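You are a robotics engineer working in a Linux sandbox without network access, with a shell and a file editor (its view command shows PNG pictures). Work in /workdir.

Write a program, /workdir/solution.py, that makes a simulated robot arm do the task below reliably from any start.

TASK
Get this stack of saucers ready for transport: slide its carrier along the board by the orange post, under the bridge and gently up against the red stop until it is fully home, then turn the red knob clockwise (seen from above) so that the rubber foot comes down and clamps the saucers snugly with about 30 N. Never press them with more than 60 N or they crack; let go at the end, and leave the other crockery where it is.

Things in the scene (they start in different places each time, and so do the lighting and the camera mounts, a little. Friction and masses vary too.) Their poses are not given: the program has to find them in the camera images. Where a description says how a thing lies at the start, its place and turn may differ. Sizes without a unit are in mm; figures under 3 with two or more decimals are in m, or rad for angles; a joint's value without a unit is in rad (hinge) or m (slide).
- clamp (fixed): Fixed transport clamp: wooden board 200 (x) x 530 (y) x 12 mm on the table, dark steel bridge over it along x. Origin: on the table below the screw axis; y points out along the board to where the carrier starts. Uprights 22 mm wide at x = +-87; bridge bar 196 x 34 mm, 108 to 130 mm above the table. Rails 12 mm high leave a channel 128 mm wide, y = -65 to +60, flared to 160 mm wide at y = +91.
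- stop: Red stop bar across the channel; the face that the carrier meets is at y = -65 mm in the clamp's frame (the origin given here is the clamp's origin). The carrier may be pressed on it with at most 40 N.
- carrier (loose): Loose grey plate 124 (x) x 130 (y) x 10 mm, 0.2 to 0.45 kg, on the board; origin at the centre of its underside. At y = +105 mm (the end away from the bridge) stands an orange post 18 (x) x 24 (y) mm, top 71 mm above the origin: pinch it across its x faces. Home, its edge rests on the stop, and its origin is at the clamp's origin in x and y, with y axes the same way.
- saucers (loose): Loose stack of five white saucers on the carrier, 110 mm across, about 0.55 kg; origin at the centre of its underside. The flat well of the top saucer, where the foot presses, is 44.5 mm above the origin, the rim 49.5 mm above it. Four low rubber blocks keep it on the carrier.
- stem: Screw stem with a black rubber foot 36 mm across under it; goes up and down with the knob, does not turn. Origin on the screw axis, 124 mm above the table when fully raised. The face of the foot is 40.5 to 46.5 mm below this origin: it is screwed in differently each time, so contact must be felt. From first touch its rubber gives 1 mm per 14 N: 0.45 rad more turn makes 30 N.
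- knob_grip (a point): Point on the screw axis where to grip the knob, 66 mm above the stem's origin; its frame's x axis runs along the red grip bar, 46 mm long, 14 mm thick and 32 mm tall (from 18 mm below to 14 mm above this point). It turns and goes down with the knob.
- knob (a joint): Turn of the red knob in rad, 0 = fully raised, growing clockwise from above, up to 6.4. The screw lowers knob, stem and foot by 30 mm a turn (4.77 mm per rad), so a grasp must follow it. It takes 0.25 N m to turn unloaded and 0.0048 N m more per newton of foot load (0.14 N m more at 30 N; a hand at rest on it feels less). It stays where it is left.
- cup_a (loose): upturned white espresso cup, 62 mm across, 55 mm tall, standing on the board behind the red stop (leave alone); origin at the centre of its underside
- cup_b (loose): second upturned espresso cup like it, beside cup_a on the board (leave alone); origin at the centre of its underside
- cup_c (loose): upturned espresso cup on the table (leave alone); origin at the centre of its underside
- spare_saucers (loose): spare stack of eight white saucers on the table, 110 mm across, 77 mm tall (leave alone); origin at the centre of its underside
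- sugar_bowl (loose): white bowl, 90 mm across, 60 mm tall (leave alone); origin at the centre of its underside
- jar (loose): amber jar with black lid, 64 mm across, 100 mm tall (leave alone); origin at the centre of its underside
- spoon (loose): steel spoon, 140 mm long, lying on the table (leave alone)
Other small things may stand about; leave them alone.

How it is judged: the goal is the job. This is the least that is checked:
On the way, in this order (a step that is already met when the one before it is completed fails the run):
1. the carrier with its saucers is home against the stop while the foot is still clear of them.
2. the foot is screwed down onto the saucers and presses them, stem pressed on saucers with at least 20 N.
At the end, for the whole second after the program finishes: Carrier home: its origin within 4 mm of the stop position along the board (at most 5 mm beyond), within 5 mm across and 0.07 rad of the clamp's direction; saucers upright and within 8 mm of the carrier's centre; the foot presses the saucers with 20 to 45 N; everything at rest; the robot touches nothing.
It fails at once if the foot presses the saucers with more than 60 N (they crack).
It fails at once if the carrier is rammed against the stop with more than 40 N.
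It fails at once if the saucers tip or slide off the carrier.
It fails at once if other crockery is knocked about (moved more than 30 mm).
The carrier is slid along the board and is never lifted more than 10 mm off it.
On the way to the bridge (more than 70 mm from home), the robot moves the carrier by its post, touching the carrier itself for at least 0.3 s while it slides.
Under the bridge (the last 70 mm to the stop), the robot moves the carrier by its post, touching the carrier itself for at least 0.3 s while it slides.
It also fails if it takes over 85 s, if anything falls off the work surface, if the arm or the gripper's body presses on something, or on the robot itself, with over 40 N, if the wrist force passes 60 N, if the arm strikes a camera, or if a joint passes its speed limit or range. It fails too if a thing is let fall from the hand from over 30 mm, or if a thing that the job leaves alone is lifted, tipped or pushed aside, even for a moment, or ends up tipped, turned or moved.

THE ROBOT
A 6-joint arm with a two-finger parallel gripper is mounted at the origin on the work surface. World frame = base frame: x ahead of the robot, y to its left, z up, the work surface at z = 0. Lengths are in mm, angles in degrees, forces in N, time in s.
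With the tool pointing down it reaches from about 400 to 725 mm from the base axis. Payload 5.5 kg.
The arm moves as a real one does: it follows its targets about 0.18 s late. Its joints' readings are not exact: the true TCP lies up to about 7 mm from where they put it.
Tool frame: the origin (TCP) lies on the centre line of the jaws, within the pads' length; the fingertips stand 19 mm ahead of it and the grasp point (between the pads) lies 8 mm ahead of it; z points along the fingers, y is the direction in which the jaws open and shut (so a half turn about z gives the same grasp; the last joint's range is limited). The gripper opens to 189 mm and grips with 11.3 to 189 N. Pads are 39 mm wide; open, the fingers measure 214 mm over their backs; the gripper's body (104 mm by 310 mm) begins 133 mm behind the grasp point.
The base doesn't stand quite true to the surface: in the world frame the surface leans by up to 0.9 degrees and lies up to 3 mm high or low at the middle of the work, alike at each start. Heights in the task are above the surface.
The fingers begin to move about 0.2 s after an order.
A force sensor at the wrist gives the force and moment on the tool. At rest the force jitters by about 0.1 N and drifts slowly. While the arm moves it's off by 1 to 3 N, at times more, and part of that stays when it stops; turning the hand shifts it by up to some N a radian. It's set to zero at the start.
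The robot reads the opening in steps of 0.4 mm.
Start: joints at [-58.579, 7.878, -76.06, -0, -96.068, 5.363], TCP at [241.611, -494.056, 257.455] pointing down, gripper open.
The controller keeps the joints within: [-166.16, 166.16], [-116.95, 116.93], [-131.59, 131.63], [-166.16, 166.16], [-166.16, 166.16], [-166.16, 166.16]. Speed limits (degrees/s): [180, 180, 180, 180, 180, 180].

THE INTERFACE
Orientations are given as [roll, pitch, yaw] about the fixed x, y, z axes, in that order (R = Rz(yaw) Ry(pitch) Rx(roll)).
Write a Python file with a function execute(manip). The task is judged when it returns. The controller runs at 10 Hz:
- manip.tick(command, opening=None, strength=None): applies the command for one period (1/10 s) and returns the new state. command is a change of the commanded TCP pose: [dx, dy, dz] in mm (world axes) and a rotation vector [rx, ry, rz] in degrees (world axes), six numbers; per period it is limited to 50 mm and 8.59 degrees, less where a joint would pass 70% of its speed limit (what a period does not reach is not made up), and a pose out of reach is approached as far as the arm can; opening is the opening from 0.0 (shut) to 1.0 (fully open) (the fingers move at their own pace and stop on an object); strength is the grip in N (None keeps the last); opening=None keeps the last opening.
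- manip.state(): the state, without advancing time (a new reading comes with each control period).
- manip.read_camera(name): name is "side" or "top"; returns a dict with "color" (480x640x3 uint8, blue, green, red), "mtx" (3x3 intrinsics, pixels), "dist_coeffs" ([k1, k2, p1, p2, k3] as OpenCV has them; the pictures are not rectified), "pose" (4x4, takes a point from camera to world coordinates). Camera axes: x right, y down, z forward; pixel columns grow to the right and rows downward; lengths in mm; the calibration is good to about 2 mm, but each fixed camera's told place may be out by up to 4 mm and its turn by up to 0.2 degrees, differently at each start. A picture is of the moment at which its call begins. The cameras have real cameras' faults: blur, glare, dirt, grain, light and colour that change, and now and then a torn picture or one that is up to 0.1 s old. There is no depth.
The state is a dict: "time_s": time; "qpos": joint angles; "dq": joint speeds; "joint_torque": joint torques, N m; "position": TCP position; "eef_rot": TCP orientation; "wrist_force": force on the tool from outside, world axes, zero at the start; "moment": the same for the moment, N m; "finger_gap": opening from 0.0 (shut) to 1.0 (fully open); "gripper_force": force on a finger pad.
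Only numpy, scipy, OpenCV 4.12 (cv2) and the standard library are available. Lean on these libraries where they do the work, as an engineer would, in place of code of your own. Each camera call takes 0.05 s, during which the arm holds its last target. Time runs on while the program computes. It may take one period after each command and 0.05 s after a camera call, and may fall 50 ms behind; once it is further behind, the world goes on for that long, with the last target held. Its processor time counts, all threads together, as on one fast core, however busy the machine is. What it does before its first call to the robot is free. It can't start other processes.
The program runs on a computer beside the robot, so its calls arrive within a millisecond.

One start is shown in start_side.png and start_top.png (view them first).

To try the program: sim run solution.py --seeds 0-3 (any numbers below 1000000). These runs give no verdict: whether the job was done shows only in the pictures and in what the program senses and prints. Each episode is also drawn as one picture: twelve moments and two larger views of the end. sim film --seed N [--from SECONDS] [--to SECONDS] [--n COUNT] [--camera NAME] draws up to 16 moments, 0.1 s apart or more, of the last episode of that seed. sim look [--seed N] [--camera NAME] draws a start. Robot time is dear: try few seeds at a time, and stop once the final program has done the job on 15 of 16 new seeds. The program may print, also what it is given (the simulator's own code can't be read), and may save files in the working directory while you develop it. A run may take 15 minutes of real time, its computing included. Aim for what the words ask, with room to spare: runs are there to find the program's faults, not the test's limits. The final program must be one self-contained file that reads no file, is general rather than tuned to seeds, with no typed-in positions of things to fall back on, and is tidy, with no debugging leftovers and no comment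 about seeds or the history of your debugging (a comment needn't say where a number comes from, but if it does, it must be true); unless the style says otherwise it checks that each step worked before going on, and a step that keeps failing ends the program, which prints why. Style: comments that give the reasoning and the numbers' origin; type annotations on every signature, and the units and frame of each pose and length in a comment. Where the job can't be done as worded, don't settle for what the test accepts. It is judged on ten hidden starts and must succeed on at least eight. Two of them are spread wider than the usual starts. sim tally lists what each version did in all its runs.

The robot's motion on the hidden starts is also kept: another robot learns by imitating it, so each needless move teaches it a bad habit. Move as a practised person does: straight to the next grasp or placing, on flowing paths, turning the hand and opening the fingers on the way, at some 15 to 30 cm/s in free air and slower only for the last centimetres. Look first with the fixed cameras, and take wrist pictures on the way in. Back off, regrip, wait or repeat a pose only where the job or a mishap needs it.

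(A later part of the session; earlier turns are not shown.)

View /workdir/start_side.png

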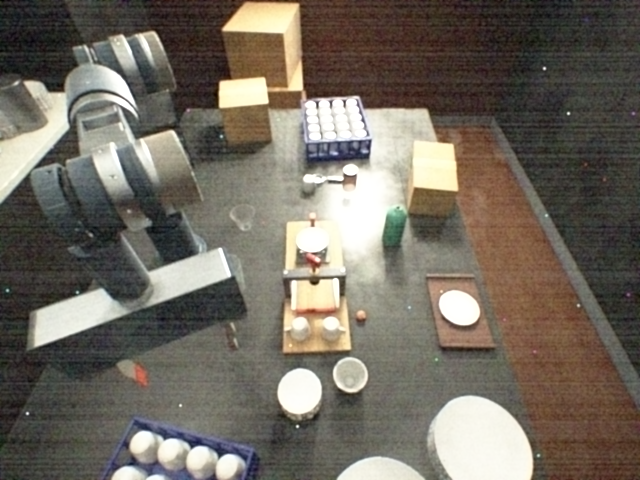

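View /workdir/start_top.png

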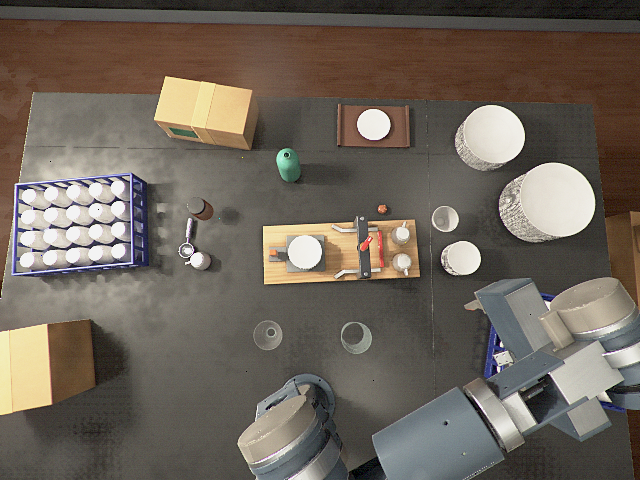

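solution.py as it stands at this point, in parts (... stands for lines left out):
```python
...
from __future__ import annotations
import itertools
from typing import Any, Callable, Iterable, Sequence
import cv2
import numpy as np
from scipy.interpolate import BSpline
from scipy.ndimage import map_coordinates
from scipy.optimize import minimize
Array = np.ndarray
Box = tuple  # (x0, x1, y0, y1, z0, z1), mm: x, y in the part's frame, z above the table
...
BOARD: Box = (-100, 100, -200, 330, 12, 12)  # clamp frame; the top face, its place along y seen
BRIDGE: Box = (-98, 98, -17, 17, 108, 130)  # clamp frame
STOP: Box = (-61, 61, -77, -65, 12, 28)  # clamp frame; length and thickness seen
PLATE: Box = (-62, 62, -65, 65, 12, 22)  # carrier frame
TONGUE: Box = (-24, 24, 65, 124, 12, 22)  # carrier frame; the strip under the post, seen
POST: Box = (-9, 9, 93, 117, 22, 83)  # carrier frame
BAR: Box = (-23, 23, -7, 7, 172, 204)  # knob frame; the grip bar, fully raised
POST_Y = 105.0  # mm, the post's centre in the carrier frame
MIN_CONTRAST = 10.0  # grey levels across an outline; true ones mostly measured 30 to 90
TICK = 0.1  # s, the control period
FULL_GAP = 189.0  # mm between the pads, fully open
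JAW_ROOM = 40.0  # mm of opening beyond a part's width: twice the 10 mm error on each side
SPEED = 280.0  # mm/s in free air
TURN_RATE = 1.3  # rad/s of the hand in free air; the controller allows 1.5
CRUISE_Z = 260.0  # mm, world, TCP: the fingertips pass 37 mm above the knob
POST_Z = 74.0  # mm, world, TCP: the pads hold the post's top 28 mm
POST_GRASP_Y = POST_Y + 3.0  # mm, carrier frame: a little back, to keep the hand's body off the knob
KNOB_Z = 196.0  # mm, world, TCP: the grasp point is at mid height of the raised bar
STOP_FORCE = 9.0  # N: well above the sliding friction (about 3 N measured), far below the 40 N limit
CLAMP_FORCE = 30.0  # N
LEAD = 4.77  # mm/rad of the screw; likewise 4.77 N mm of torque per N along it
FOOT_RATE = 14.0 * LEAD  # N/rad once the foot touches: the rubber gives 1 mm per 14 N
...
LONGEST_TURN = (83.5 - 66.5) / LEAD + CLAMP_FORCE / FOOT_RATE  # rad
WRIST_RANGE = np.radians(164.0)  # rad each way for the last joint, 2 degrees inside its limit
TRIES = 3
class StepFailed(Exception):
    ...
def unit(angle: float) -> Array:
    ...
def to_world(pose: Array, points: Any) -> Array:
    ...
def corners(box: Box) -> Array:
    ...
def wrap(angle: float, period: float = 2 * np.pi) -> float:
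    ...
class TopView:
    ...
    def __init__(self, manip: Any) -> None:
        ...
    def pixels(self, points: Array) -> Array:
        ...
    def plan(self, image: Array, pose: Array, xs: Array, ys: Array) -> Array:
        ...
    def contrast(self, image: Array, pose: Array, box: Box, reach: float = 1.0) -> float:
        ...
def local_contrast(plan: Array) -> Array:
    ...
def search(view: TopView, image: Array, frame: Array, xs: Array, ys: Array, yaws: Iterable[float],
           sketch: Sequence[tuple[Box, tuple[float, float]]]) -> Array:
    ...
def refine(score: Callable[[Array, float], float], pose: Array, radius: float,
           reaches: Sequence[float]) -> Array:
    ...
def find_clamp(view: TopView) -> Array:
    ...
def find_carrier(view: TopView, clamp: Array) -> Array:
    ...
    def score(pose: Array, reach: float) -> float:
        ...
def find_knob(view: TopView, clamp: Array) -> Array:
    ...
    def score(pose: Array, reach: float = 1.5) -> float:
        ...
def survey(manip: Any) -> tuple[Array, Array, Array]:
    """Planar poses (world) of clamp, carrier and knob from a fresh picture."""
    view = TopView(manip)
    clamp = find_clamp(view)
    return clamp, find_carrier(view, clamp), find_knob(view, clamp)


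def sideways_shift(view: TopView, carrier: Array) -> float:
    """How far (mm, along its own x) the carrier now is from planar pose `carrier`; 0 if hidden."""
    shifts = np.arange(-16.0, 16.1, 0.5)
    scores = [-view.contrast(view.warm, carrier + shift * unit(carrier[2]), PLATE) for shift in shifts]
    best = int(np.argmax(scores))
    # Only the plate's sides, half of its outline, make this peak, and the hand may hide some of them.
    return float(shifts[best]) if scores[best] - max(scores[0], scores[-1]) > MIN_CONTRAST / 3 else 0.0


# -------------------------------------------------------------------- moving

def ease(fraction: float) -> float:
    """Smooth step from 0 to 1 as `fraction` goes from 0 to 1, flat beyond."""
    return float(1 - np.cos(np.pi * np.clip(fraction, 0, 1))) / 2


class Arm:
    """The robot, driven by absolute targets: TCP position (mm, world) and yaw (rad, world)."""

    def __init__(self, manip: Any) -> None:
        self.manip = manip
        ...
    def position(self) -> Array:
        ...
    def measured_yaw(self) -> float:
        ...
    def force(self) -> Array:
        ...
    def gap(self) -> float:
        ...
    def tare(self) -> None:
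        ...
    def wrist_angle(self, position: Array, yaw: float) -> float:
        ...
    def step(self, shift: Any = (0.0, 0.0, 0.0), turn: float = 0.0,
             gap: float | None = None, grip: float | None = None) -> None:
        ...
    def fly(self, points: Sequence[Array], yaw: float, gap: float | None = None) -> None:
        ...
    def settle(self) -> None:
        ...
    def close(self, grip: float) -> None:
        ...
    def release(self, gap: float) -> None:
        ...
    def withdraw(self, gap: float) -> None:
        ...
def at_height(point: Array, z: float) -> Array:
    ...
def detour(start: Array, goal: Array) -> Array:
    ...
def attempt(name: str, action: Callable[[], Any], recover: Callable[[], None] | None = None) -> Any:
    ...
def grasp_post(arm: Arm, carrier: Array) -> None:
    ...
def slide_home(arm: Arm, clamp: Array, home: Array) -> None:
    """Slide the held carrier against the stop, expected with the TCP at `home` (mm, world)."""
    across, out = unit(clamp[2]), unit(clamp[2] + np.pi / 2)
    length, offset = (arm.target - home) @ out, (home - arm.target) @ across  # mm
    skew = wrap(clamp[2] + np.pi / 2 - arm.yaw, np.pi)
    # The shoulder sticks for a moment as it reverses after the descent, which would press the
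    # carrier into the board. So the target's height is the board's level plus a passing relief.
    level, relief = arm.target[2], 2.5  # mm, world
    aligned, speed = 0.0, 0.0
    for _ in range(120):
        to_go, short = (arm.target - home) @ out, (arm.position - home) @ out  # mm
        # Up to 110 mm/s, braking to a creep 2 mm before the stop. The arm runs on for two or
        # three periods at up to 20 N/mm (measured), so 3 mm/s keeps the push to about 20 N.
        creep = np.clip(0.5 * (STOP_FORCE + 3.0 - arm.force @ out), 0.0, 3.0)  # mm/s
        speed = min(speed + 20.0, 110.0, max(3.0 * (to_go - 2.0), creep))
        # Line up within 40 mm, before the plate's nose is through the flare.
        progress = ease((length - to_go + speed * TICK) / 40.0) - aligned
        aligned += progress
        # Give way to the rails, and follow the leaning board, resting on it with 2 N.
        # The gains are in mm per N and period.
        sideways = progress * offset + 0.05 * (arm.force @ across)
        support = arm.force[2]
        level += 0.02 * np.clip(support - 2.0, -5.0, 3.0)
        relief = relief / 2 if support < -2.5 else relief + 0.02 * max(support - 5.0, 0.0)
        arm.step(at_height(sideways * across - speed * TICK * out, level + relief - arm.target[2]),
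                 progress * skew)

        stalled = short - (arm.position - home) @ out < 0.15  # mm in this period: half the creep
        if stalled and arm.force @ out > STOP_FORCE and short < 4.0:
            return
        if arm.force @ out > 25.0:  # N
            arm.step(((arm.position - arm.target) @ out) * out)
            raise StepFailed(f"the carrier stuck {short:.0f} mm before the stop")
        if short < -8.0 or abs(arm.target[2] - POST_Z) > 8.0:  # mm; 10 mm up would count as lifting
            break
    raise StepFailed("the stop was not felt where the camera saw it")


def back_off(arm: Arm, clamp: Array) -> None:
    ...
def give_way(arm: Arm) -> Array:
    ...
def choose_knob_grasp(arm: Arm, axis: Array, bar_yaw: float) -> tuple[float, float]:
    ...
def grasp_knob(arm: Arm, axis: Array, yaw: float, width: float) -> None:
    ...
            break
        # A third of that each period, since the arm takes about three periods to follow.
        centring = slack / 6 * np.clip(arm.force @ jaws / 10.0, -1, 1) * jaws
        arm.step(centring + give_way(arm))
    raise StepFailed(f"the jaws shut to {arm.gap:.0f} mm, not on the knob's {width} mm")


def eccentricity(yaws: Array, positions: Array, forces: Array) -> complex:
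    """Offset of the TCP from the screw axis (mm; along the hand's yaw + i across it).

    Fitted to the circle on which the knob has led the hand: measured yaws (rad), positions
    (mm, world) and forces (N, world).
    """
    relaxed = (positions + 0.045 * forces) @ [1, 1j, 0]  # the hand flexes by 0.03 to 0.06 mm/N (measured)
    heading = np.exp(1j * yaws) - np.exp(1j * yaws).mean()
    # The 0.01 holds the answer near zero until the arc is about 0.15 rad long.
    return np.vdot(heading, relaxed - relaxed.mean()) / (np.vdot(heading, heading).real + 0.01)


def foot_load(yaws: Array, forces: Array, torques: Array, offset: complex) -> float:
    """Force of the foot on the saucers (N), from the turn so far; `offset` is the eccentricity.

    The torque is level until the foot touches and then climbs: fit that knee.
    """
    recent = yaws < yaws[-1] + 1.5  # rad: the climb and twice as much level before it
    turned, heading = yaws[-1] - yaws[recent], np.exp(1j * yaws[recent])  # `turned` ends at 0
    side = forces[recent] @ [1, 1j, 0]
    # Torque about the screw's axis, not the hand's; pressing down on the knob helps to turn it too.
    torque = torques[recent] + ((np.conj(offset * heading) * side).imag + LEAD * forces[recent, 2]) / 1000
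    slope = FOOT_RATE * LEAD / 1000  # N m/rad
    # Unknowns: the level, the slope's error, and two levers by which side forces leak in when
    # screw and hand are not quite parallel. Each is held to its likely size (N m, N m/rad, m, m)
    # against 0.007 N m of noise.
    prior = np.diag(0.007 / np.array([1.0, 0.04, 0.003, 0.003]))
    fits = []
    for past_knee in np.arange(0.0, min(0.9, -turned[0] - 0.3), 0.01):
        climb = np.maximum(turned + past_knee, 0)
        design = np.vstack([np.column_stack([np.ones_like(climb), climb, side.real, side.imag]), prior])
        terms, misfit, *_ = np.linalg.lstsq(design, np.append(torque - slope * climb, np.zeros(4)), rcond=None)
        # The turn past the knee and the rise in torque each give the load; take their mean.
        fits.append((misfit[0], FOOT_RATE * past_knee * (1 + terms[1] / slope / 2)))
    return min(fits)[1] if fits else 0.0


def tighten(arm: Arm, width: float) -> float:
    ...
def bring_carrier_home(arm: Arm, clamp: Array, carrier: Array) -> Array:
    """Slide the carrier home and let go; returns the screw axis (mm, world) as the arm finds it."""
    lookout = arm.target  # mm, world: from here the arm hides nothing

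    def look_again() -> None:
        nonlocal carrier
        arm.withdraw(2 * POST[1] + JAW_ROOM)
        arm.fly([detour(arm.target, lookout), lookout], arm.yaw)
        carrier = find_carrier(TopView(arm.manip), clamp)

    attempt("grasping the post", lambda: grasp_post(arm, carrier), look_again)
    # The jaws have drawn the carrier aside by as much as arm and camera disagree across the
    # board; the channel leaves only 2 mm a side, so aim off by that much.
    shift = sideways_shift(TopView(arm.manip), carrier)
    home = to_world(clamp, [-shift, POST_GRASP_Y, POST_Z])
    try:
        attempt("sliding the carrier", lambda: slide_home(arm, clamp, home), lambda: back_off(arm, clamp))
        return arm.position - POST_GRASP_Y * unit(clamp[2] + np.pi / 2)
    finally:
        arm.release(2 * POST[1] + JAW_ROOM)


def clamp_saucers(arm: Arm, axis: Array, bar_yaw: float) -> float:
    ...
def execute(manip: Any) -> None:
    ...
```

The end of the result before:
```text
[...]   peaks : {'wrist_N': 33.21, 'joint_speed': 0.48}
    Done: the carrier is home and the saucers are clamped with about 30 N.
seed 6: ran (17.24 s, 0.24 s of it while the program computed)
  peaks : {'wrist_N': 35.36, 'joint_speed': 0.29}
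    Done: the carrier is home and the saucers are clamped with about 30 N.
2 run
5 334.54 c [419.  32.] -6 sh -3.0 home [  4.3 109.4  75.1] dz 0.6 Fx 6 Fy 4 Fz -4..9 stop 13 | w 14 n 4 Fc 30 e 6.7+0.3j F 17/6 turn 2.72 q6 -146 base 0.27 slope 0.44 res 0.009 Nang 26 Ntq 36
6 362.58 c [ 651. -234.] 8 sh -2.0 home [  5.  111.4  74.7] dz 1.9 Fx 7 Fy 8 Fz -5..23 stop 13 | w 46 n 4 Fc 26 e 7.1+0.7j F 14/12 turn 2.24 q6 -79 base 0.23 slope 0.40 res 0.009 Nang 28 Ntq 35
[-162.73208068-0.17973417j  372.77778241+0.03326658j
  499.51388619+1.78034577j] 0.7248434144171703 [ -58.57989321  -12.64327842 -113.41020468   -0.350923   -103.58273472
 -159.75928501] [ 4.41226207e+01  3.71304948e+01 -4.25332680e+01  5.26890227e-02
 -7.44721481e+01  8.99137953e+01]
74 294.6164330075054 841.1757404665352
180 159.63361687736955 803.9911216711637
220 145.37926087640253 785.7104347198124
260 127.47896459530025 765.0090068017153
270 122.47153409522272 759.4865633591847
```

```bash
cd /workdir; python3 - <<'E'
import pickle,glob,numpy as np,itertools,solution as V
class M:
    def __init__(s,d): s.it=itertools.cycle(d)
    def read_camera(s,n): return next(s.it)
for f in sorted(glob.glob('data/r_*.pkl')):
    L,P=pickle.load(open(f,'rb'));d=pickle.load(open(f.replace('r_','g_'),'rb'));c,k,n=P['poses']
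    v=V.TopView(M(d['held']));sh=V.sideways_shift(v,k)
    p=V.refine(lambda p,r:-v.contrast(v.warm,p,V.PLATE,r),k+sh*V.unit(k[2]),60,(1.,))
    dp=V.to_world(p,[0,105,0])-V.to_world(k,[0,105,0])
    T=[l for l in L if l['tag']=='turn'];e=P['eccentricity']
    ax=np.mean([(l['position']+.045*l['f'])@[1,1j,0]-e*np.exp(1j*np.radians(l['eef_rot'][2])) for l in T]);ax=(ax-c[0]-1j*c[1])*np.exp(-1j*c[2])
    h=([l for l in L if l['tag']=='slide'][-1]['position']-[*c[:2],0])
    print(f,'sweep %.1f refit %.1f true %.1f | dy %.1f homey %.1f | dyaw %.1f  con %.0f'%(sh,dp@V.unit(c[2]),-ax.real,dp@V.unit(c[2]+np.pi/2),108-h@V.unit(c[2]+np.pi/2),np.degrees(p[2]-k[2]),-v.contrast(v.warm,p,V.PLATE)))
E
```

```text
data/r_332.97.pkl sweep 1.5 refit 1.2 true 1.0 | dy -0.4 homey -0.7 | dyaw 0.1  con 52
data/r_334.54.pkl sweep -3.0 refit -8.8 true -8.6 | dy 0.3 homey -1.4 | dyaw 3.1  con 35
data/r_335.57.pkl sweep 0.5 refit 0.9 true 0.7 | dy 0.3 homey -0.6 | dyaw -0.2  con 42
data/r_336.19.pkl sweep 0.5 refit 1.5 true -1.8 | dy -0.1 homey 0.4 | dyaw -0.4  con 54
data/r_342.52.pkl sweep -0.5 refit -0.8 true -2.1 | dy 0.0 homey -0.2 | dyaw 0.1  con 25
Traceback (most recent call last):
  File "<stdin>", line 7, in <module>
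KeyError: 'held'
```

```bash
cd /workdir; cat > p3.py <<'EOF'
s=open('solution.py').read()
def rep(a,b):
    global s
    assert s.count(a)==1,a
    s=s.replace(a,b)
i=s.index("def sideways_shift");j=s.index("# ------",i)
s=s[:i]+'''def sideways_shift(view: TopView, carrier: Array) -> float:
    """How far (mm, along the carrier's x) the post has moved since planar pose `carrier`; 0 if hidden."""
    def score(pose: Array, reach: float = 1.0) -> float:
        return -view.contrast(view.warm, pose, PLATE, reach)  # the hand hides the post itself

    across = unit(carrier[2])
    guesses = [carrier + shift * across for shift in np.arange(-16.0, 17.0)]
    rough = max(guesses, key=score)
    # Only the plate's sides, half of its outline, make this peak, and the hand may hide some of them.
    if score(rough) - max(score(guesses[0]), score(guesses[-1])) < MIN_CONTRAST / 3:
        return 0.0
    pose = refine(score, rough, 60, (1.0,))  # with its turn: a carrier drawn by its post swivels
    return float((to_world(pose, [0, POST_Y, 0]) - to_world(carrier, [0, POST_Y, 0])) @ across)


'''+s[j:]
rep("and short < 4.0:","and short < 5.0:  # mm: the camera's error and slip")
rep("The jaws have drawn the carrier aside","The jaws have drawn the post aside")
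open('solution.py','w').write(s)
EOF
python3 p3.py; python3 - <<'E'
import pickle,glob,numpy as np,itertools,solution as V
class M:
    def __init__(s,d): s.it=itertools.cycle(d)
    def read_camera(s,n): return next(s.it)
for f in sorted(glob.glob('data/r_*.pkl')):
    L,P=pickle.load(open(f,'rb'));d=pickle.load(open(f.replace('r_','g_'),'rb'));c,k,n=P['poses']
    if 'held' not in d: continue
    v=V.TopView(M(d['held']));sh=V.sideways_shift(v,k)
    T=[l for l in L if l['tag']=='turn'];e=P['eccentricity']
    ax=np.mean([(l['position']+.045*l['f'])@[1,1j,0]-e*np.exp(1j*np.radians(l['eef_rot'][2])) for l in T]);ax=(ax-c[0]-1j*c[1])*np.exp(-1j*c[2])
    print(f,'old %.1f new %.1f felt at knob %.1f'%(P['sideways_shift'],sh,-ax.real))
E
cat solution.py; awk 'length>112' solution.py
```

```text
data/r_332.97.pkl old 1.5 new 1.2 felt at knob 1.0
data/r_334.54.pkl old -3.0 new -8.8 felt at knob -8.6
data/r_335.57.pkl old 0.5 new 0.9 felt at knob 0.7
data/r_336.19.pkl old 0.5 new 1.2 felt at knob -1.8
data/r_342.52.pkl old -0.5 new -1.0 felt at knob -2.1
data/r_344.54.pkl old 1.5 new 2.6 felt at knob 2.3
data/r_345.22.pkl old 4.5 new 8.7 felt at knob 8.5
data/r_350.74.pkl old 3.5 new 7.6 felt at knob 5.8
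data/r_351.22.pkl old 7.0 new 16.0 felt at knob 14.7
data/r_358.48.pkl old 2.5 new 4.5 felt at knob 2.8
data/r_362.58.pkl old -2.0 new -6.6 felt at knob -8.9
data/r_364.48.pkl old 4.0 new 10.1 felt at knob 8.1
data/r_366.56.pkl old 2.0 new 3.7 felt at knob 1.8
data/r_371.12.pkl old 2.0 new 4.2 felt at knob 1.8
data/r_372.58.pkl old 1.0 new 2.3 felt at knob 0.6
"""Slide the saucer carrier home by its post, then screw the clamp's foot down to 30 N.

The top camera places the parts well against one another, but camera and arm may disagree
by about a centimetre. So the camera leads the hand to each grasp, and the wrist sensor
finds the rails, the stop, the screw axis and the foot's first touch.

Lengths are in mm, angles in rad, forces in N and torques in N m. A "planar pose" is
[x, y, yaw] (mm, mm, rad) in the world frame. The hand points down throughout; its yaw is
that of the tool's x axis, so the jaws shut at right angles to the yaw.
"""
from __future__ import annotations

import itertools
from typing import Any, Callable, Iterable, Sequence

import cv2
import numpy as np
from scipy.interpolate import BSpline
from scipy.ndimage import map_coordinates
from scipy.optimize import minimize

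Array = np.ndarray
Box = tuple  # (x0, x1, y0, y1, z0, z1), mm: x, y in the part's frame, z above the table

# Shapes. Sizes are the task's, except those marked "seen": these were read off
# rectified top pictures, and the stop's height is a guess that hardly shows from above.
BOARD: Box = (-100, 100, -200, 330, 12, 12)  # clamp frame; the top face, its place along y seen
BRIDGE: Box = (-98, 98, -17, 17, 108, 130)  # clamp frame
STOP: Box = (-61, 61, -77, -65, 12, 28)  # clamp frame; length and thickness seen
PLATE: Box = (-62, 62, -65, 65, 12, 22)  # carrier frame
TONGUE: Box = (-24, 24, 65, 124, 12, 22)  # carrier frame; the strip under the post, seen
POST: Box = (-9, 9, 93, 117, 22, 83)  # carrier frame
BAR: Box = (-23, 23, -7, 7, 172, 204)  # knob frame; the grip bar, fully raised
POST_Y = 105.0  # mm, the post's centre in the carrier frame
MIN_CONTRAST = 10.0  # grey levels across an outline; true ones mostly measured 30 to 90

TICK = 0.1  # s, the control period
FULL_GAP = 189.0  # mm between the pads, fully open
JAW_ROOM = 40.0  # mm of opening beyond a part's width: twice the 10 mm error on each side
SPEED = 280.0  # mm/s in free air
TURN_RATE = 1.3  # rad/s of the hand in free air; the controller allows 1.5
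CRUISE_Z = 260.0  # mm, world, TCP: the fingertips pass 37 mm above the knob
POST_Z = 74.0  # mm, world, TCP: the pads hold the post's top 28 mm
POST_GRASP_Y = POST_Y + 3.0  # mm, carrier frame: a little back, to keep the hand's body off the knob
KNOB_Z = 196.0  # mm, world, TCP: the grasp point is at mid height of the raised bar

STOP_FORCE = 9.0  # N: well above the sliding friction (about 3 N measured), far below the 40 N limit
CLAMP_FORCE = 30.0  # N
LEAD = 4.77  # mm/rad of the screw; likewise 4.77 N mm of torque per N along it
FOOT_RATE = 14.0 * LEAD  # N/rad once the foot touches: the rubber gives 1 mm per 14 N
# The foot is at most 83.5 mm above the table and the well 66.5 mm; 0.45 rad more makes 30 N.
LONGEST_TURN = (83.5 - 66.5) / LEAD + CLAMP_FORCE / FOOT_RATE  # rad
WRIST_RANGE = np.radians(164.0)  # rad each way for the last joint, 2 degrees inside its limit
TRIES = 3


class StepFailed(Exception):
    """A step did not work; the message says why."""


# ------------------------------------------------------------------ geometry

def unit(angle: float) -> Array:
    """Level unit vector (world) at `angle` rad from world x."""
    return np.array([np.cos(angle), np.sin(angle), 0.0])


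def to_world(pose: Array, points: Any) -> Array:
    """Points (..., 3; mm) in the frame of a planar pose -> world, mm."""
    axes = np.array([unit(pose[2]), unit(pose[2] + np.pi / 2), [0.0, 0.0, 1.0]])
    return np.asarray(points, float) @ axes + [pose[0], pose[1], 0.0]


def corners(box: Box) -> Array:
    """The eight corners of a box, mm in its own frame."""
    return np.array(list(itertools.product(box[0:2], box[2:4], box[4:6])), float)


def wrap(angle: float, period: float = 2 * np.pi) -> float:
    """The angle (rad) brought to within half a period of zero."""
    return (angle + period / 2) % period - period / 2


# -------------------------------------------------------------------- seeing

class TopView:
    """A picture from the top camera (the side one is too blurred and dazzled to add much)."""

    def __init__(self, manip: Any) -> None:
        # The median of three frames takes out some grain and a torn frame.
        shots = [manip.read_camera("top") for _ in range(3)]
        image = np.median([shot["color"] for shot in shots], axis=0).astype(np.float32)
        blue, green, red = cv2.split(cv2.GaussianBlur(image, (0, 0), 0.6))
        self.warm = red - blue  # high on wood; about 0 on the table, steel and china
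        self.wood = (red + self.warm) / 2  # with brightness too, as glare can bleach the board white
        self.red = (red - green) - np.maximum(green - blue, 0) / 2  # high on stop, knob and post
        self.mtx = np.asarray(shots[0]["mtx"], float)
        self.dist = np.asarray(shots[0]["dist_coeffs"], float)
        from_world = np.linalg.inv(shots[0]["pose"])  # world -> camera, mm
        self.rvec, self.tvec = cv2.Rodrigues(from_world[:3, :3])[0], from_world[:3, 3].copy()

    def pixels(self, points: Array) -> Array:
        """World points (..., 3; mm) -> pixels (..., 2; column, row)."""
        flat = cv2.projectPoints(points.reshape(-1, 3), self.rvec, self.tvec, self.mtx, self.dist)[0]
        return flat.reshape(*points.shape[:-1], 2).astype(np.float32)

    def plan(self, image: Array, pose: Array, xs: Array, ys: Array) -> Array:
        """Plan view of `image` at the plate's height, on a grid xs, ys (mm, frame of planar `pose`)."""
        grid = np.stack(np.meshgrid(xs, ys, [PLATE[5]]), axis=-1)[:, :, 0]
        return cv2.remap(image, self.pixels(to_world(pose, grid)), None, cv2.INTER_LINEAR,
                         borderMode=cv2.BORDER_REPLICATE)

    def contrast(self, image: Array, pose: Array, box: Box, reach: float = 1.0) -> float:
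        """Mean of `image` `reach` pixels inside the box's silhouette, less the mean as far outside."""
        hull = cv2.convexHull(self.pixels(to_world(pose, corners(box))))[:, 0].astype(float)
        sides = np.roll(hull, -1, axis=0) - hull
        lengths = np.linalg.norm(sides, axis=1) + 1e-9
        inward = reach * sides[:, ::-1] * [-1, 1] / lengths[:, None]
        count = max(box[1] - box[0], box[3] - box[2]) // 3  # about one sample per 3.4 mm pixel
        rim = hull + ((np.arange(count) + 0.5) / count)[:, None, None] * sides
        inner, outer = map_coordinates(image, np.array([rim + inward, rim - inward]).T[::-1], order=1).T
        return float(np.average((inner - outer).mean(axis=0), weights=lengths))


def local_contrast(plan: Array) -> Array:
    """A plan view less its surroundings' mean, which drops glare and colour casts."""
    return plan - cv2.GaussianBlur(plan, (0, 0), 3.0)


def search(view: TopView, image: Array, frame: Array, xs: Array, ys: Array, yaws: Iterable[float],
           sketch: Sequence[tuple[Box, tuple[float, float]]]) -> Array:
    """Rough planar pose (world) of a sketch, (box, (shade in `image`, redness)) each, by template matching.

    xs, ys (mm) and yaws (rad) span the search in the frame of the planar pose `frame`.
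    """
    step = xs[1] - xs[0]  # mm per cell
    plan = local_contrast(view.plan(cv2.merge([image, view.red]), frame, xs, ys))
    plan = np.clip(plan, -12, 12)  # grey levels: a faint edge of the right shape beats a strong wrong one
    best_score, best = -np.inf, frame
    for yaw in yaws:
        shapes = [to_world(np.array([0, 0, yaw]), corners(box))[[0, 2, 6, 4], :2] / step for box, _ in sketch]
        low = np.floor(np.min(shapes, axis=(0, 1))) - 6  # a rim of six cells of background
        width, height = (np.max(shapes, axis=(0, 1)) - low + 8).astype(int)
        template = np.zeros((height, width, 2), np.float32)
        for shape, (_, colour) in zip(shapes, sketch):
            cv2.fillConvexPoly(template, np.round((shape - low) * 16).astype(np.int32), colour, shift=4)
        _, score, _, cell = cv2.minMaxLoc(cv2.matchTemplate(plan, local_contrast(template), cv2.TM_CCORR))
        if score > best_score:
            x, y = (cell - low) * step + [xs[0], ys[0]]
            best_score, best = score, np.append(to_world(frame, [x, y, 0])[:2], frame[2] + yaw)
    return best


def refine(score: Callable[[Array, float], float], pose: Array, radius: float,
           reaches: Sequence[float]) -> Array:
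    """The planar pose (world) near `pose` with the best score, for a part `radius` mm in radius.

    A long reach (pixels) finds edges from afar; a short one then places them within a pixel.
    """
    scale = np.array([1.0, 1.0, 1.0 / radius])  # makes a turn comparable with a shift in mm
    for reach in reaches:
        simplex = 2.0 * reach * np.vstack([np.zeros(3), np.eye(3)])
        fit = minimize(lambda shift: -score(pose + shift * scale, reach), np.zeros(3), method="Nelder-Mead",
                       options={"initial_simplex": simplex, "xatol": 0.15 * reach ** 2, "fatol": np.inf})
        pose = pose + fit.x * scale
    return pose


def find_clamp(view: TopView) -> Array:
    """Planar pose (world) of the clamp, looked for at any turn wherever the arm could work on it."""
    # The red stop and the gap that the dark bridge cuts in the wood tell the board's ends apart.
    sketch = [(BOARD, (1, 0)), (BRIDGE, (0.5, 0)), (STOP, (1, 1.5))]
    rough = search(view, view.wood, np.zeros(3), np.arange(60, 1060, 8.0), np.arange(-800, 800, 8.0),
                   np.radians(np.arange(-180, 180, 5)), sketch)
    pose = refine(lambda p, reach: view.contrast(view.wood, p, BOARD, reach), rough, 200, (3.0, 1.0))
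    if min(view.contrast(view.wood, pose, BOARD), view.contrast(view.red, pose, STOP)) < MIN_CONTRAST:
        raise StepFailed("no wooden board with a red stop in the top picture")
    return pose


def find_carrier(view: TopView, clamp: Array) -> Array:
    """Planar pose (world) of the carrier: a grey shape with an orange post on the wood."""
    rough = search(view, view.warm, clamp, np.arange(-150, 150, 3.0), np.arange(-10, 420, 3.0),
                   np.radians(np.arange(-30, 31, 3)), [(PLATE, (-1, 0)), (TONGUE, (-1, 0)), (POST, (-0.5, 0.5))])

    def score(pose: Array, reach: float) -> float:
        # Each outline counts roughly by the length of it that shows.
        return (0.5 * view.contrast(view.red, pose, POST, reach) - view.contrast(view.warm, pose, TONGUE, reach)
                - 2.5 * view.contrast(view.warm, pose, PLATE, reach))

    pose = refine(score, rough, 80, (2.0, 1.0))
    if score(pose, 1.0) < 2 * MIN_CONTRAST:  # half of the outlines may be lost in glare
        raise StepFailed("no carrier on the board in the top picture")
    return pose


def find_knob(view: TopView, clamp: Array) -> Array:
    """Planar pose (world) of the knob's red bar; its yaw is known up to a half turn."""
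    def score(pose: Array, reach: float = 1.5) -> float:
        return view.contrast(view.red, pose, BAR, reach)

    rough = max((np.append(clamp[:2], yaw) for yaw in np.radians(np.arange(0, 180, 10))), key=score)
    pose = refine(score, rough, 20, (1.0,))
    if score(pose) < MIN_CONTRAST:
        raise StepFailed("no red knob above the bridge in the top picture")
    return pose


def survey(manip: Any) -> tuple[Array, Array, Array]:
    """Planar poses (world) of clamp, carrier and knob from a fresh picture."""
    view = TopView(manip)
    clamp = find_clamp(view)
    return clamp, find_carrier(view, clamp), find_knob(view, clamp)


def sideways_shift(view: TopView, carrier: Array) -> float:
    """How far (mm, along the carrier's x) the post has moved since planar pose `carrier`; 0 if hidden."""
    def score(pose: Array, reach: float = 1.0) -> float:
        return -view.contrast(view.warm, pose, PLATE, reach)  # the hand hides the post itself

    across = unit(carrier[2])
    guesses = [carrier + shift * across for shift in np.arange(-16.0, 17.0)]
    rough = max(guesses, key=score)
    # Only the plate's sides, half of its outline, make this peak, and the hand may hide some of them.
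    if score(rough) - max(score(guesses[0]), score(guesses[-1])) < MIN_CONTRAST / 3:
        return 0.0
    pose = refine(score, rough, 60, (1.0,))  # with its turn: a carrier drawn by its post swivels
    return float((to_world(pose, [0, POST_Y, 0]) - to_world(carrier, [0, POST_Y, 0])) @ across)


# -------------------------------------------------------------------- moving

def ease(fraction: float) -> float:
    """Smooth step from 0 to 1 as `fraction` goes from 0 to 1, flat beyond."""
    return float(1 - np.cos(np.pi * np.clip(fraction, 0, 1))) / 2


class Arm:
    """The robot, driven by absolute targets: TCP position (mm, world) and yaw (rad, world)."""

    def __init__(self, manip: Any) -> None:
        self.manip = manip
        self.state = manip.state()
        self.target = self.position
        self.yaw = float(np.radians(self.state["eef_rot"][2]))  # commanded, not wrapped
        self.tare()

    @property
    def position(self) -> Array:
        """Measured TCP position, mm, world."""
        return np.array(self.state["position"], float)

    @property
    def measured_yaw(self) -> float:
        """Measured yaw, rad, world, on the same turn as the commanded one."""
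        return self.yaw + wrap(np.radians(self.state["eef_rot"][2]) - self.yaw)

    @property
    def force(self) -> Array:
        """Force on the tool since the last tare, N, world axes."""
        return self.state["wrist_force"] - self.force_zero

    @property
    def gap(self) -> float:
        """Distance between the pads, mm."""
        return self.state["finger_gap"] * FULL_GAP

    def tare(self) -> None:
        """Take the present reading as zero; every move leaves the sensor a little off."""
        self.force_zero = np.array(self.state["wrist_force"], float)

    def wrist_angle(self, position: Array, yaw: float) -> float:
        """Last joint's angle (rad) for a TCP position (mm, world) and yaw: yaw = joint 1 - joint 6."""
        swing = wrap(np.arctan2(position[1], position[0]) - np.arctan2(self.position[1], self.position[0]))
        return np.radians(self.state["qpos"][5]) + swing - (yaw - self.measured_yaw)

    def step(self, shift: Any = (0.0, 0.0, 0.0), turn: float = 0.0,
< truncated lines 293-319 >
...      self.step(self.position - self.target)
                raise StepFailed("the hand ran into something")

    def settle(self) -> None:
        """Let the arm catch up with its target."""
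        for _ in range(10):
            if np.linalg.norm(self.position - self.target) < 3.0:  # mm
                return
            self.step()
        raise StepFailed("the arm cannot reach the grasp")

    def close(self, grip: float) -> None:
        """Shut the jaws with `grip` N until they press on something."""
        self.step(gap=0.0, grip=grip)
        self.step()
        self.tare()  # the fingers start 0.2 s late: the hand is now still and touches nothing
        for _ in range(10):
            self.step()
            if self.state["gripper_force"] > grip / 2:
                return
        raise StepFailed("the jaws found nothing to hold")

    def release(self, gap: float) -> None:
        """Open to `gap` mm, returning once the pads are well clear."""
        for _ in range(10):
            self.step(gap=gap)
            if self.gap > gap - 0.7 * JAW_ROOM:
                return
        raise StepFailed("the jaws did not open")

    def withdraw(self, gap: float) -> None:
        """After a failed grasp: open to `gap` mm and rise straight to cruising height."""
        self.release(gap)
        self.fly([at_height(self.target, CRUISE_Z)], self.yaw)


def at_height(point: Array, z: float) -> Array:
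    """The point (mm, world) moved to height `z` mm."""
    return np.array([point[0], point[1], z])


def detour(start: Array, goal: Array) -> Array:
    """Mid point (mm, world) that bends a long flight round the base; a chord would leave the reach."""
    ends = np.array([start[:2], goal[:2]])
    bearings = np.arctan2(ends[:, 1], ends[:, 0])
    radius = np.linalg.norm(ends, axis=1).mean() / np.cos(np.ptp(bearings) / 4)
    return at_height(radius * unit(bearings.mean()), CRUISE_Z)


def attempt(name: str, action: Callable[[], Any], recover: Callable[[], None] | None = None) -> Any:
    """The result of `action`, tried up to TRIES times with `recover` in between."""
    for tries_left in reversed(range(TRIES)):
        try:
            return action()
        except StepFailed as failure:
            if not tries_left:
                raise StepFailed(f"{name} failed {TRIES} times: {failure}") from failure
            print(f"{name}: {failure}; trying again")
            if recover:
                recover()


# --------------------------------------------------------------- the carrier

def grasp_post(arm: Arm, carrier: Array) -> None:
    """Pinch the post of the carrier (planar pose, world) across its x faces."""
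    width = POST[1] - POST[0]
    goal = to_world(carrier, [0, POST_GRASP_Y, POST_Z])
    # Of the equal grasps take the one that winds the wrist back, ready for the knob.
    yaws = carrier[2] + np.pi * (np.arange(-3, 3) + 0.5)
    yaw = min(yaws, key=lambda yaw: abs(arm.wrist_angle(goal, yaw) + np.radians(50)))
    arm.fly([detour(arm.target, goal), at_height(goal, CRUISE_Z), goal], yaw, width + JAW_ROOM)
    arm.settle()
    arm.close(30.0)  # N: on 24 mm faces it steers with 0.7 N m, twice what friction resists with
    arm.step()  # the jaws draw the carrier onto their centre line
    if abs(arm.gap - width) > 3.0:
        raise StepFailed(f"the jaws shut to {arm.gap:.0f} mm, not on the {width} mm post")


def slide_home(arm: Arm, clamp: Array, home: Array) -> None:
    """Slide the held carrier against the stop, expected with the TCP at `home` (mm, world)."""
    across, out = unit(clamp[2]), unit(clamp[2] + np.pi / 2)
    length, offset = (arm.target - home) @ out, (home - arm.target) @ across  # mm
    skew = wrap(clamp[2] + np.pi / 2 - arm.yaw, np.pi)
    # The shoulder sticks for a moment as it reverses after the descent, which would press the
    # carrier into the board. So the target's height is the board's level plus a passing relief.
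    level, relief = arm.target[2], 2.5  # mm, world
    aligned, speed = 0.0, 0.0
    for _ in range(120):
        to_go, short = (arm.target - home) @ out, (arm.position - home) @ out  # mm
        # Up to 110 mm/s, braking to a creep 2 mm before the stop. The arm runs on for two or
        # three periods at up to 20 N/mm (measured), so 3 mm/s keeps the push to about 20 N.
        creep = np.clip(0.5 * (STOP_FORCE + 3.0 - arm.force @ out), 0.0, 3.0)  # mm/s
        speed = min(speed + 20.0, 110.0, max(3.0 * (to_go - 2.0), creep))
        # Line up within 40 mm, before the plate's nose is through the flare.
        progress = ease((length - to_go + speed * TICK) / 40.0) - aligned
        aligned += progress
        # Give way to the rails, and follow the leaning board, resting on it with 2 N.
        # The gains are in mm per N and period.
        sideways = progress * offset + 0.05 * (arm.force @ across)
        support = arm.force[2]
        level += 0.02 * np.clip(support - 2.0, -5.0, 3.0)
        relief = relief / 2 if support < -2.5 else relief + 0.02 * max(support - 5.0, 0.0)
        arm.step(at_height(sideways * across - speed * TICK * out, level + relief - arm.target[2]),
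                 progress * skew)

        stalled = short - (arm.position - home) @ out < 0.15  # mm in this period: half the creep
        if stalled and arm.force @ out > STOP_FORCE and short < 5.0:  # mm: the camera's error and slip
            return
        if arm.force @ out > 25.0:  # N
            arm.step(((arm.position - arm.target) @ out) * out)
            raise StepFailed(f"the carrier stuck {short:.0f} mm before the stop")
        if short < -8.0 or abs(arm.target[2] - POST_Z) > 8.0:  # mm; 10 mm up would count as lifting
            break
    raise StepFailed("the stop was not felt where the camera saw it")


def back_off(arm: Arm, clamp: Array) -> None:
    """Draw a stuck carrier 20 mm back along the clamp (planar pose, world)."""
    for _ in range(8):
        arm.step(2.5 * unit(clamp[2] + np.pi / 2) + 0.03 * arm.force)


# ------------------------------------------------------------------ the knob

def give_way(arm: Arm) -> Array:
    """This period's shift (mm, world) that eases the knob's force on the hand."""
    felt = arm.force - np.clip(arm.force, -2.0, 2.0)  # the first 2 N may be the sensor's error
    return felt * [0.04, 0.04, 0.02]  # mm/N; less upwards, where the arm is stiffer


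def choose_knob_grasp(arm: Arm, axis: Array, bar_yaw: float) -> tuple[float, float]:
    """Hand yaw (rad) and width held (mm) with which the knob at `axis` (mm, world) turns in one go.

    The wrist has 328 degrees and the turn takes up to 230, which leaves a window of 98 to start
    in. Grasps across the bar's flats and across its ends alternate every 90 degrees, so one
    always falls in it: the one wound furthest back.
    """
    usable = [quarter for quarter in range(-8, 9)
              if arm.wrist_angle(axis, bar_yaw + quarter * np.pi / 2) > np.radians(3) - WRIST_RANGE]
    quarter = max(usable)
    return bar_yaw + quarter * np.pi / 2, 2 * (BAR[1] if quarter % 2 else BAR[3])


def grasp_knob(arm: Arm, axis: Array, yaw: float, width: float) -> None:
    """Take the knob's bar, `width` mm between the pads, near `axis` (mm, world) at `yaw` rad."""
    arm.fly([at_height(arm.target, CRUISE_Z + 10), at_height(axis, CRUISE_Z + 10),
             at_height(axis, KNOB_Z + 5), at_height(axis, KNOB_Z)], yaw, width + JAW_ROOM)
    arm.settle()
    # The knob cannot come to the jaws, so shut them softly and bring the hand to it: while
    # only one pad touches, the hand is off centre by half of the gap that is left.
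    arm.close(12.0)
    jaws = unit(yaw + np.pi / 2)
    for _ in range(20):
        slack = arm.gap - width
        if abs(slack) < 1.2 and np.linalg.norm(arm.force) < 20.0:  # mm (three steps of the reading), N
            return
        if not -1.2 < slack < 0.8 * JAW_ROOM:
            break
        # A third of that each period, since the arm takes about three periods to follow.
        centring = slack / 6 * np.clip(arm.force @ jaws / 10.0, -1, 1) * jaws
        arm.step(centring + give_way(arm))
    raise StepFailed(f"the jaws shut to {arm.gap:.0f} mm, not on the knob's {width} mm")


def eccentricity(yaws: Array, positions: Array, forces: Array) -> complex:
    """Offset of the TCP from the screw axis (mm; along the hand's yaw + i across it).

    Fitted to the circle on which the knob has led the hand: measured yaws (rad), positions
    (mm, world) and forces (N, world).
    """
    relaxed = (positions + 0.045 * forces) @ [1, 1j, 0]  # the hand flexes by 0.03 to 0.06 mm/N (measured)
    heading = np.exp(1j * yaws) - np.exp(1j * yaws).mean()
    # The 0.01 holds the answer near zero until the arc is about 0.15 rad long.
    return np.vdot(heading, relaxed - relaxed.mean()) / (np.vdot(heading, heading).real + 0.01)


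def foot_load(yaws: Array, forces: Array, torques: Array, offset: complex) -> float:
    """Force of the foot on the saucers (N), from the turn so far; `offset` is the eccentricity.

    The torque is level until the foot touches and then climbs: fit that knee.
    """
    recent = yaws < yaws[-1] + 1.5  # rad: the climb and twice as much level before it
    turned, heading = yaws[-1] - yaws[recent], np.exp(1j * yaws[recent])  # `turned` ends at 0
    side = forces[recent] @ [1, 1j, 0]
    # Torque about the screw's axis, not the hand's; pressing down on the knob helps to turn it too.
    torque = torques[recent] + ((np.conj(offset * heading) * side).imag + LEAD * forces[recent, 2]) / 1000
    slope = FOOT_RATE * LEAD / 1000  # N m/rad
    # Unknowns: the level, the slope's error, and two levers by which side forces leak in when
    # screw and hand are not quite parallel. Each is held to its likely size (N m, N m/rad, m, m)
    # against 0.007 N m of noise.
    prior = np.diag(0.007 / np.array([1.0, 0.04, 0.003, 0.003]))
    fits = []
    for past_knee in np.arange(0.0, min(0.9, -turned[0] - 0.3), 0.01):
        climb = np.maximum(turned + past_knee, 0)
        design = np.vstack([np.column_stack([np.ones_like(climb), climb, side.real, side.imag]), prior])
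        terms, misfit, *_ = np.linalg.lstsq(design, np.append(torque - slope * climb, np.zeros(4)), rcond=None)
        # The turn past the knee and the rise in torque each give the load; take their mean.
        fits.append((misfit[0], FOOT_RATE * past_knee * (1 + terms[1] / slope / 2)))
    return min(fits)[1] if fits else 0.0


def tighten(arm: Arm, width: float) -> float:
    """Turn the knob, held across `width` mm, clockwise until the foot presses enough; returns the load, N."""
    # Grip just enough for the 0.39 N m, so that the pads slip before a sticking joint strains
    # the wrist: 16 N on the 39 mm of flat under the pads, or 30 N on the 14 mm ends.
    grip = 16.0 if width == 2 * BAR[3] else 30.0
    start_yaw, turn, offset = arm.yaw, 0.04, 0j
    samples = []
    while True:
        # Go round the screw axis and down the thread, giving way to what force is left.
        orbit = offset * (np.exp(1j * (arm.yaw - turn)) - np.exp(1j * arm.yaw))
        arm.step([orbit.real, orbit.imag, -LEAD * turn] + give_way(arm), -turn, grip=grip)
        samples.append((arm.measured_yaw, arm.position, arm.force, arm.state["moment"][2]))
        yaws, positions, forces, torques = map(np.array, zip(*samples))
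        offset = eccentricity(yaws, positions, forces)
        # The first three periods only take up the grip and the knob's friction.
        load = foot_load(yaws[3:], forces[3:], torques[3:], offset) if len(samples) > 3 else 0.0
        # The hand lags, so the turn already commanded will add to the load.
        final_load = load + FOOT_RATE * (arm.measured_yaw - arm.yaw)
        if final_load > CLAMP_FORCE - 0.5 and load > 0.8 * CLAMP_FORCE:
            return final_load
        # Last resort: 60 N on the foot would take 0.54 N m, and the wrist may bear 60 N.
        if torques[-1] + LEAD * arm.force[2] / 1000 > 0.52 or np.linalg.norm(arm.force) > 52.0:
            raise StepFailed("the knob is jammed")
        if start_yaw - arm.yaw > LONGEST_TURN + 0.3 or arm.wrist_angle(arm.position, arm.yaw) > WRIST_RANGE:
            raise StepFailed(f"the foot presses with only {load:.0f} N after the whole turn")
        # At 0.08 rad a period the knee shows with half of the 0.45 rad left. Then slow down, but
        # keep moving: the torque tells the load only while the knob turns.
        turn = np.clip(0.4 * (CLAMP_FORCE - final_load) / FOOT_RATE, 0.02, 0.08)


# ------------------------------------------------------------------- the job

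def bring_carrier_home(arm: Arm, clamp: Array, carrier: Array) -> Array:
    """Slide the carrier home and let go; returns the screw axis (mm, world) as the arm finds it."""
    lookout = arm.target  # mm, world: from here the arm hides nothing

    def look_again() -> None:
        nonlocal carrier
        arm.withdraw(2 * POST[1] + JAW_ROOM)
        arm.fly([detour(arm.target, lookout), lookout], arm.yaw)
        carrier = find_carrier(TopView(arm.manip), clamp)

    attempt("grasping the post", lambda: grasp_post(arm, carrier), look_again)
    # The jaws have drawn the post aside by as much as arm and camera disagree across the
    # board; the channel leaves only 2 mm a side, so aim off by that much.
    shift = sideways_shift(TopView(arm.manip), carrier)
    home = to_world(clamp, [-shift, POST_GRASP_Y, POST_Z])
    try:
        attempt("sliding the carrier", lambda: slide_home(arm, clamp, home), lambda: back_off(arm, clamp))
        return arm.position - POST_GRASP_Y * unit(clamp[2] + np.pi / 2)
    finally:
        arm.release(2 * POST[1] + JAW_ROOM)


def clamp_saucers(arm: Arm, axis: Array, bar_yaw: float) -> float:
    """Screw down the knob at `axis` (mm, world; bar at `bar_yaw` rad) and let go; returns the load, N."""
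    yaw, width = choose_knob_grasp(arm, axis, bar_yaw)
    attempt("grasping the knob", lambda: grasp_knob(arm, axis, yaw, width),
            lambda: arm.withdraw(width + JAW_ROOM))
    try:
        return tighten(arm, width)  # never tried twice: a second go could crack the saucers
    finally:
        arm.release(width + JAW_ROOM)
        arm.fly([arm.target + [0, 0, 50.0]], arm.yaw)  # mm: the fingertips end above the bar


def execute(manip: Any) -> None:
    """Do the job, or print why it could not be done."""
    arm = Arm(manip)
    try:
        clamp, carrier, knob = attempt("looking", lambda: survey(manip))
        axis = bring_carrier_home(arm, clamp, carrier)
        load = clamp_saucers(arm, axis, knob[2])
        print(f"Done: the carrier is home and the saucers are clamped with about {load:.0f} N.")
    except StepFailed as failure:
        print(f"Stopped: {failure}.")
                   np.radians(np.arange(-30, 31, 3)), [(PLATE, (-1, 0)), (TONGUE, (-1, 0)), (POST, (-0.5, 0.5))])
            self.step(point - self.target, start_yaw + (yaw - start_yaw) * ease(share / turning) - self.yaw, gap)
```

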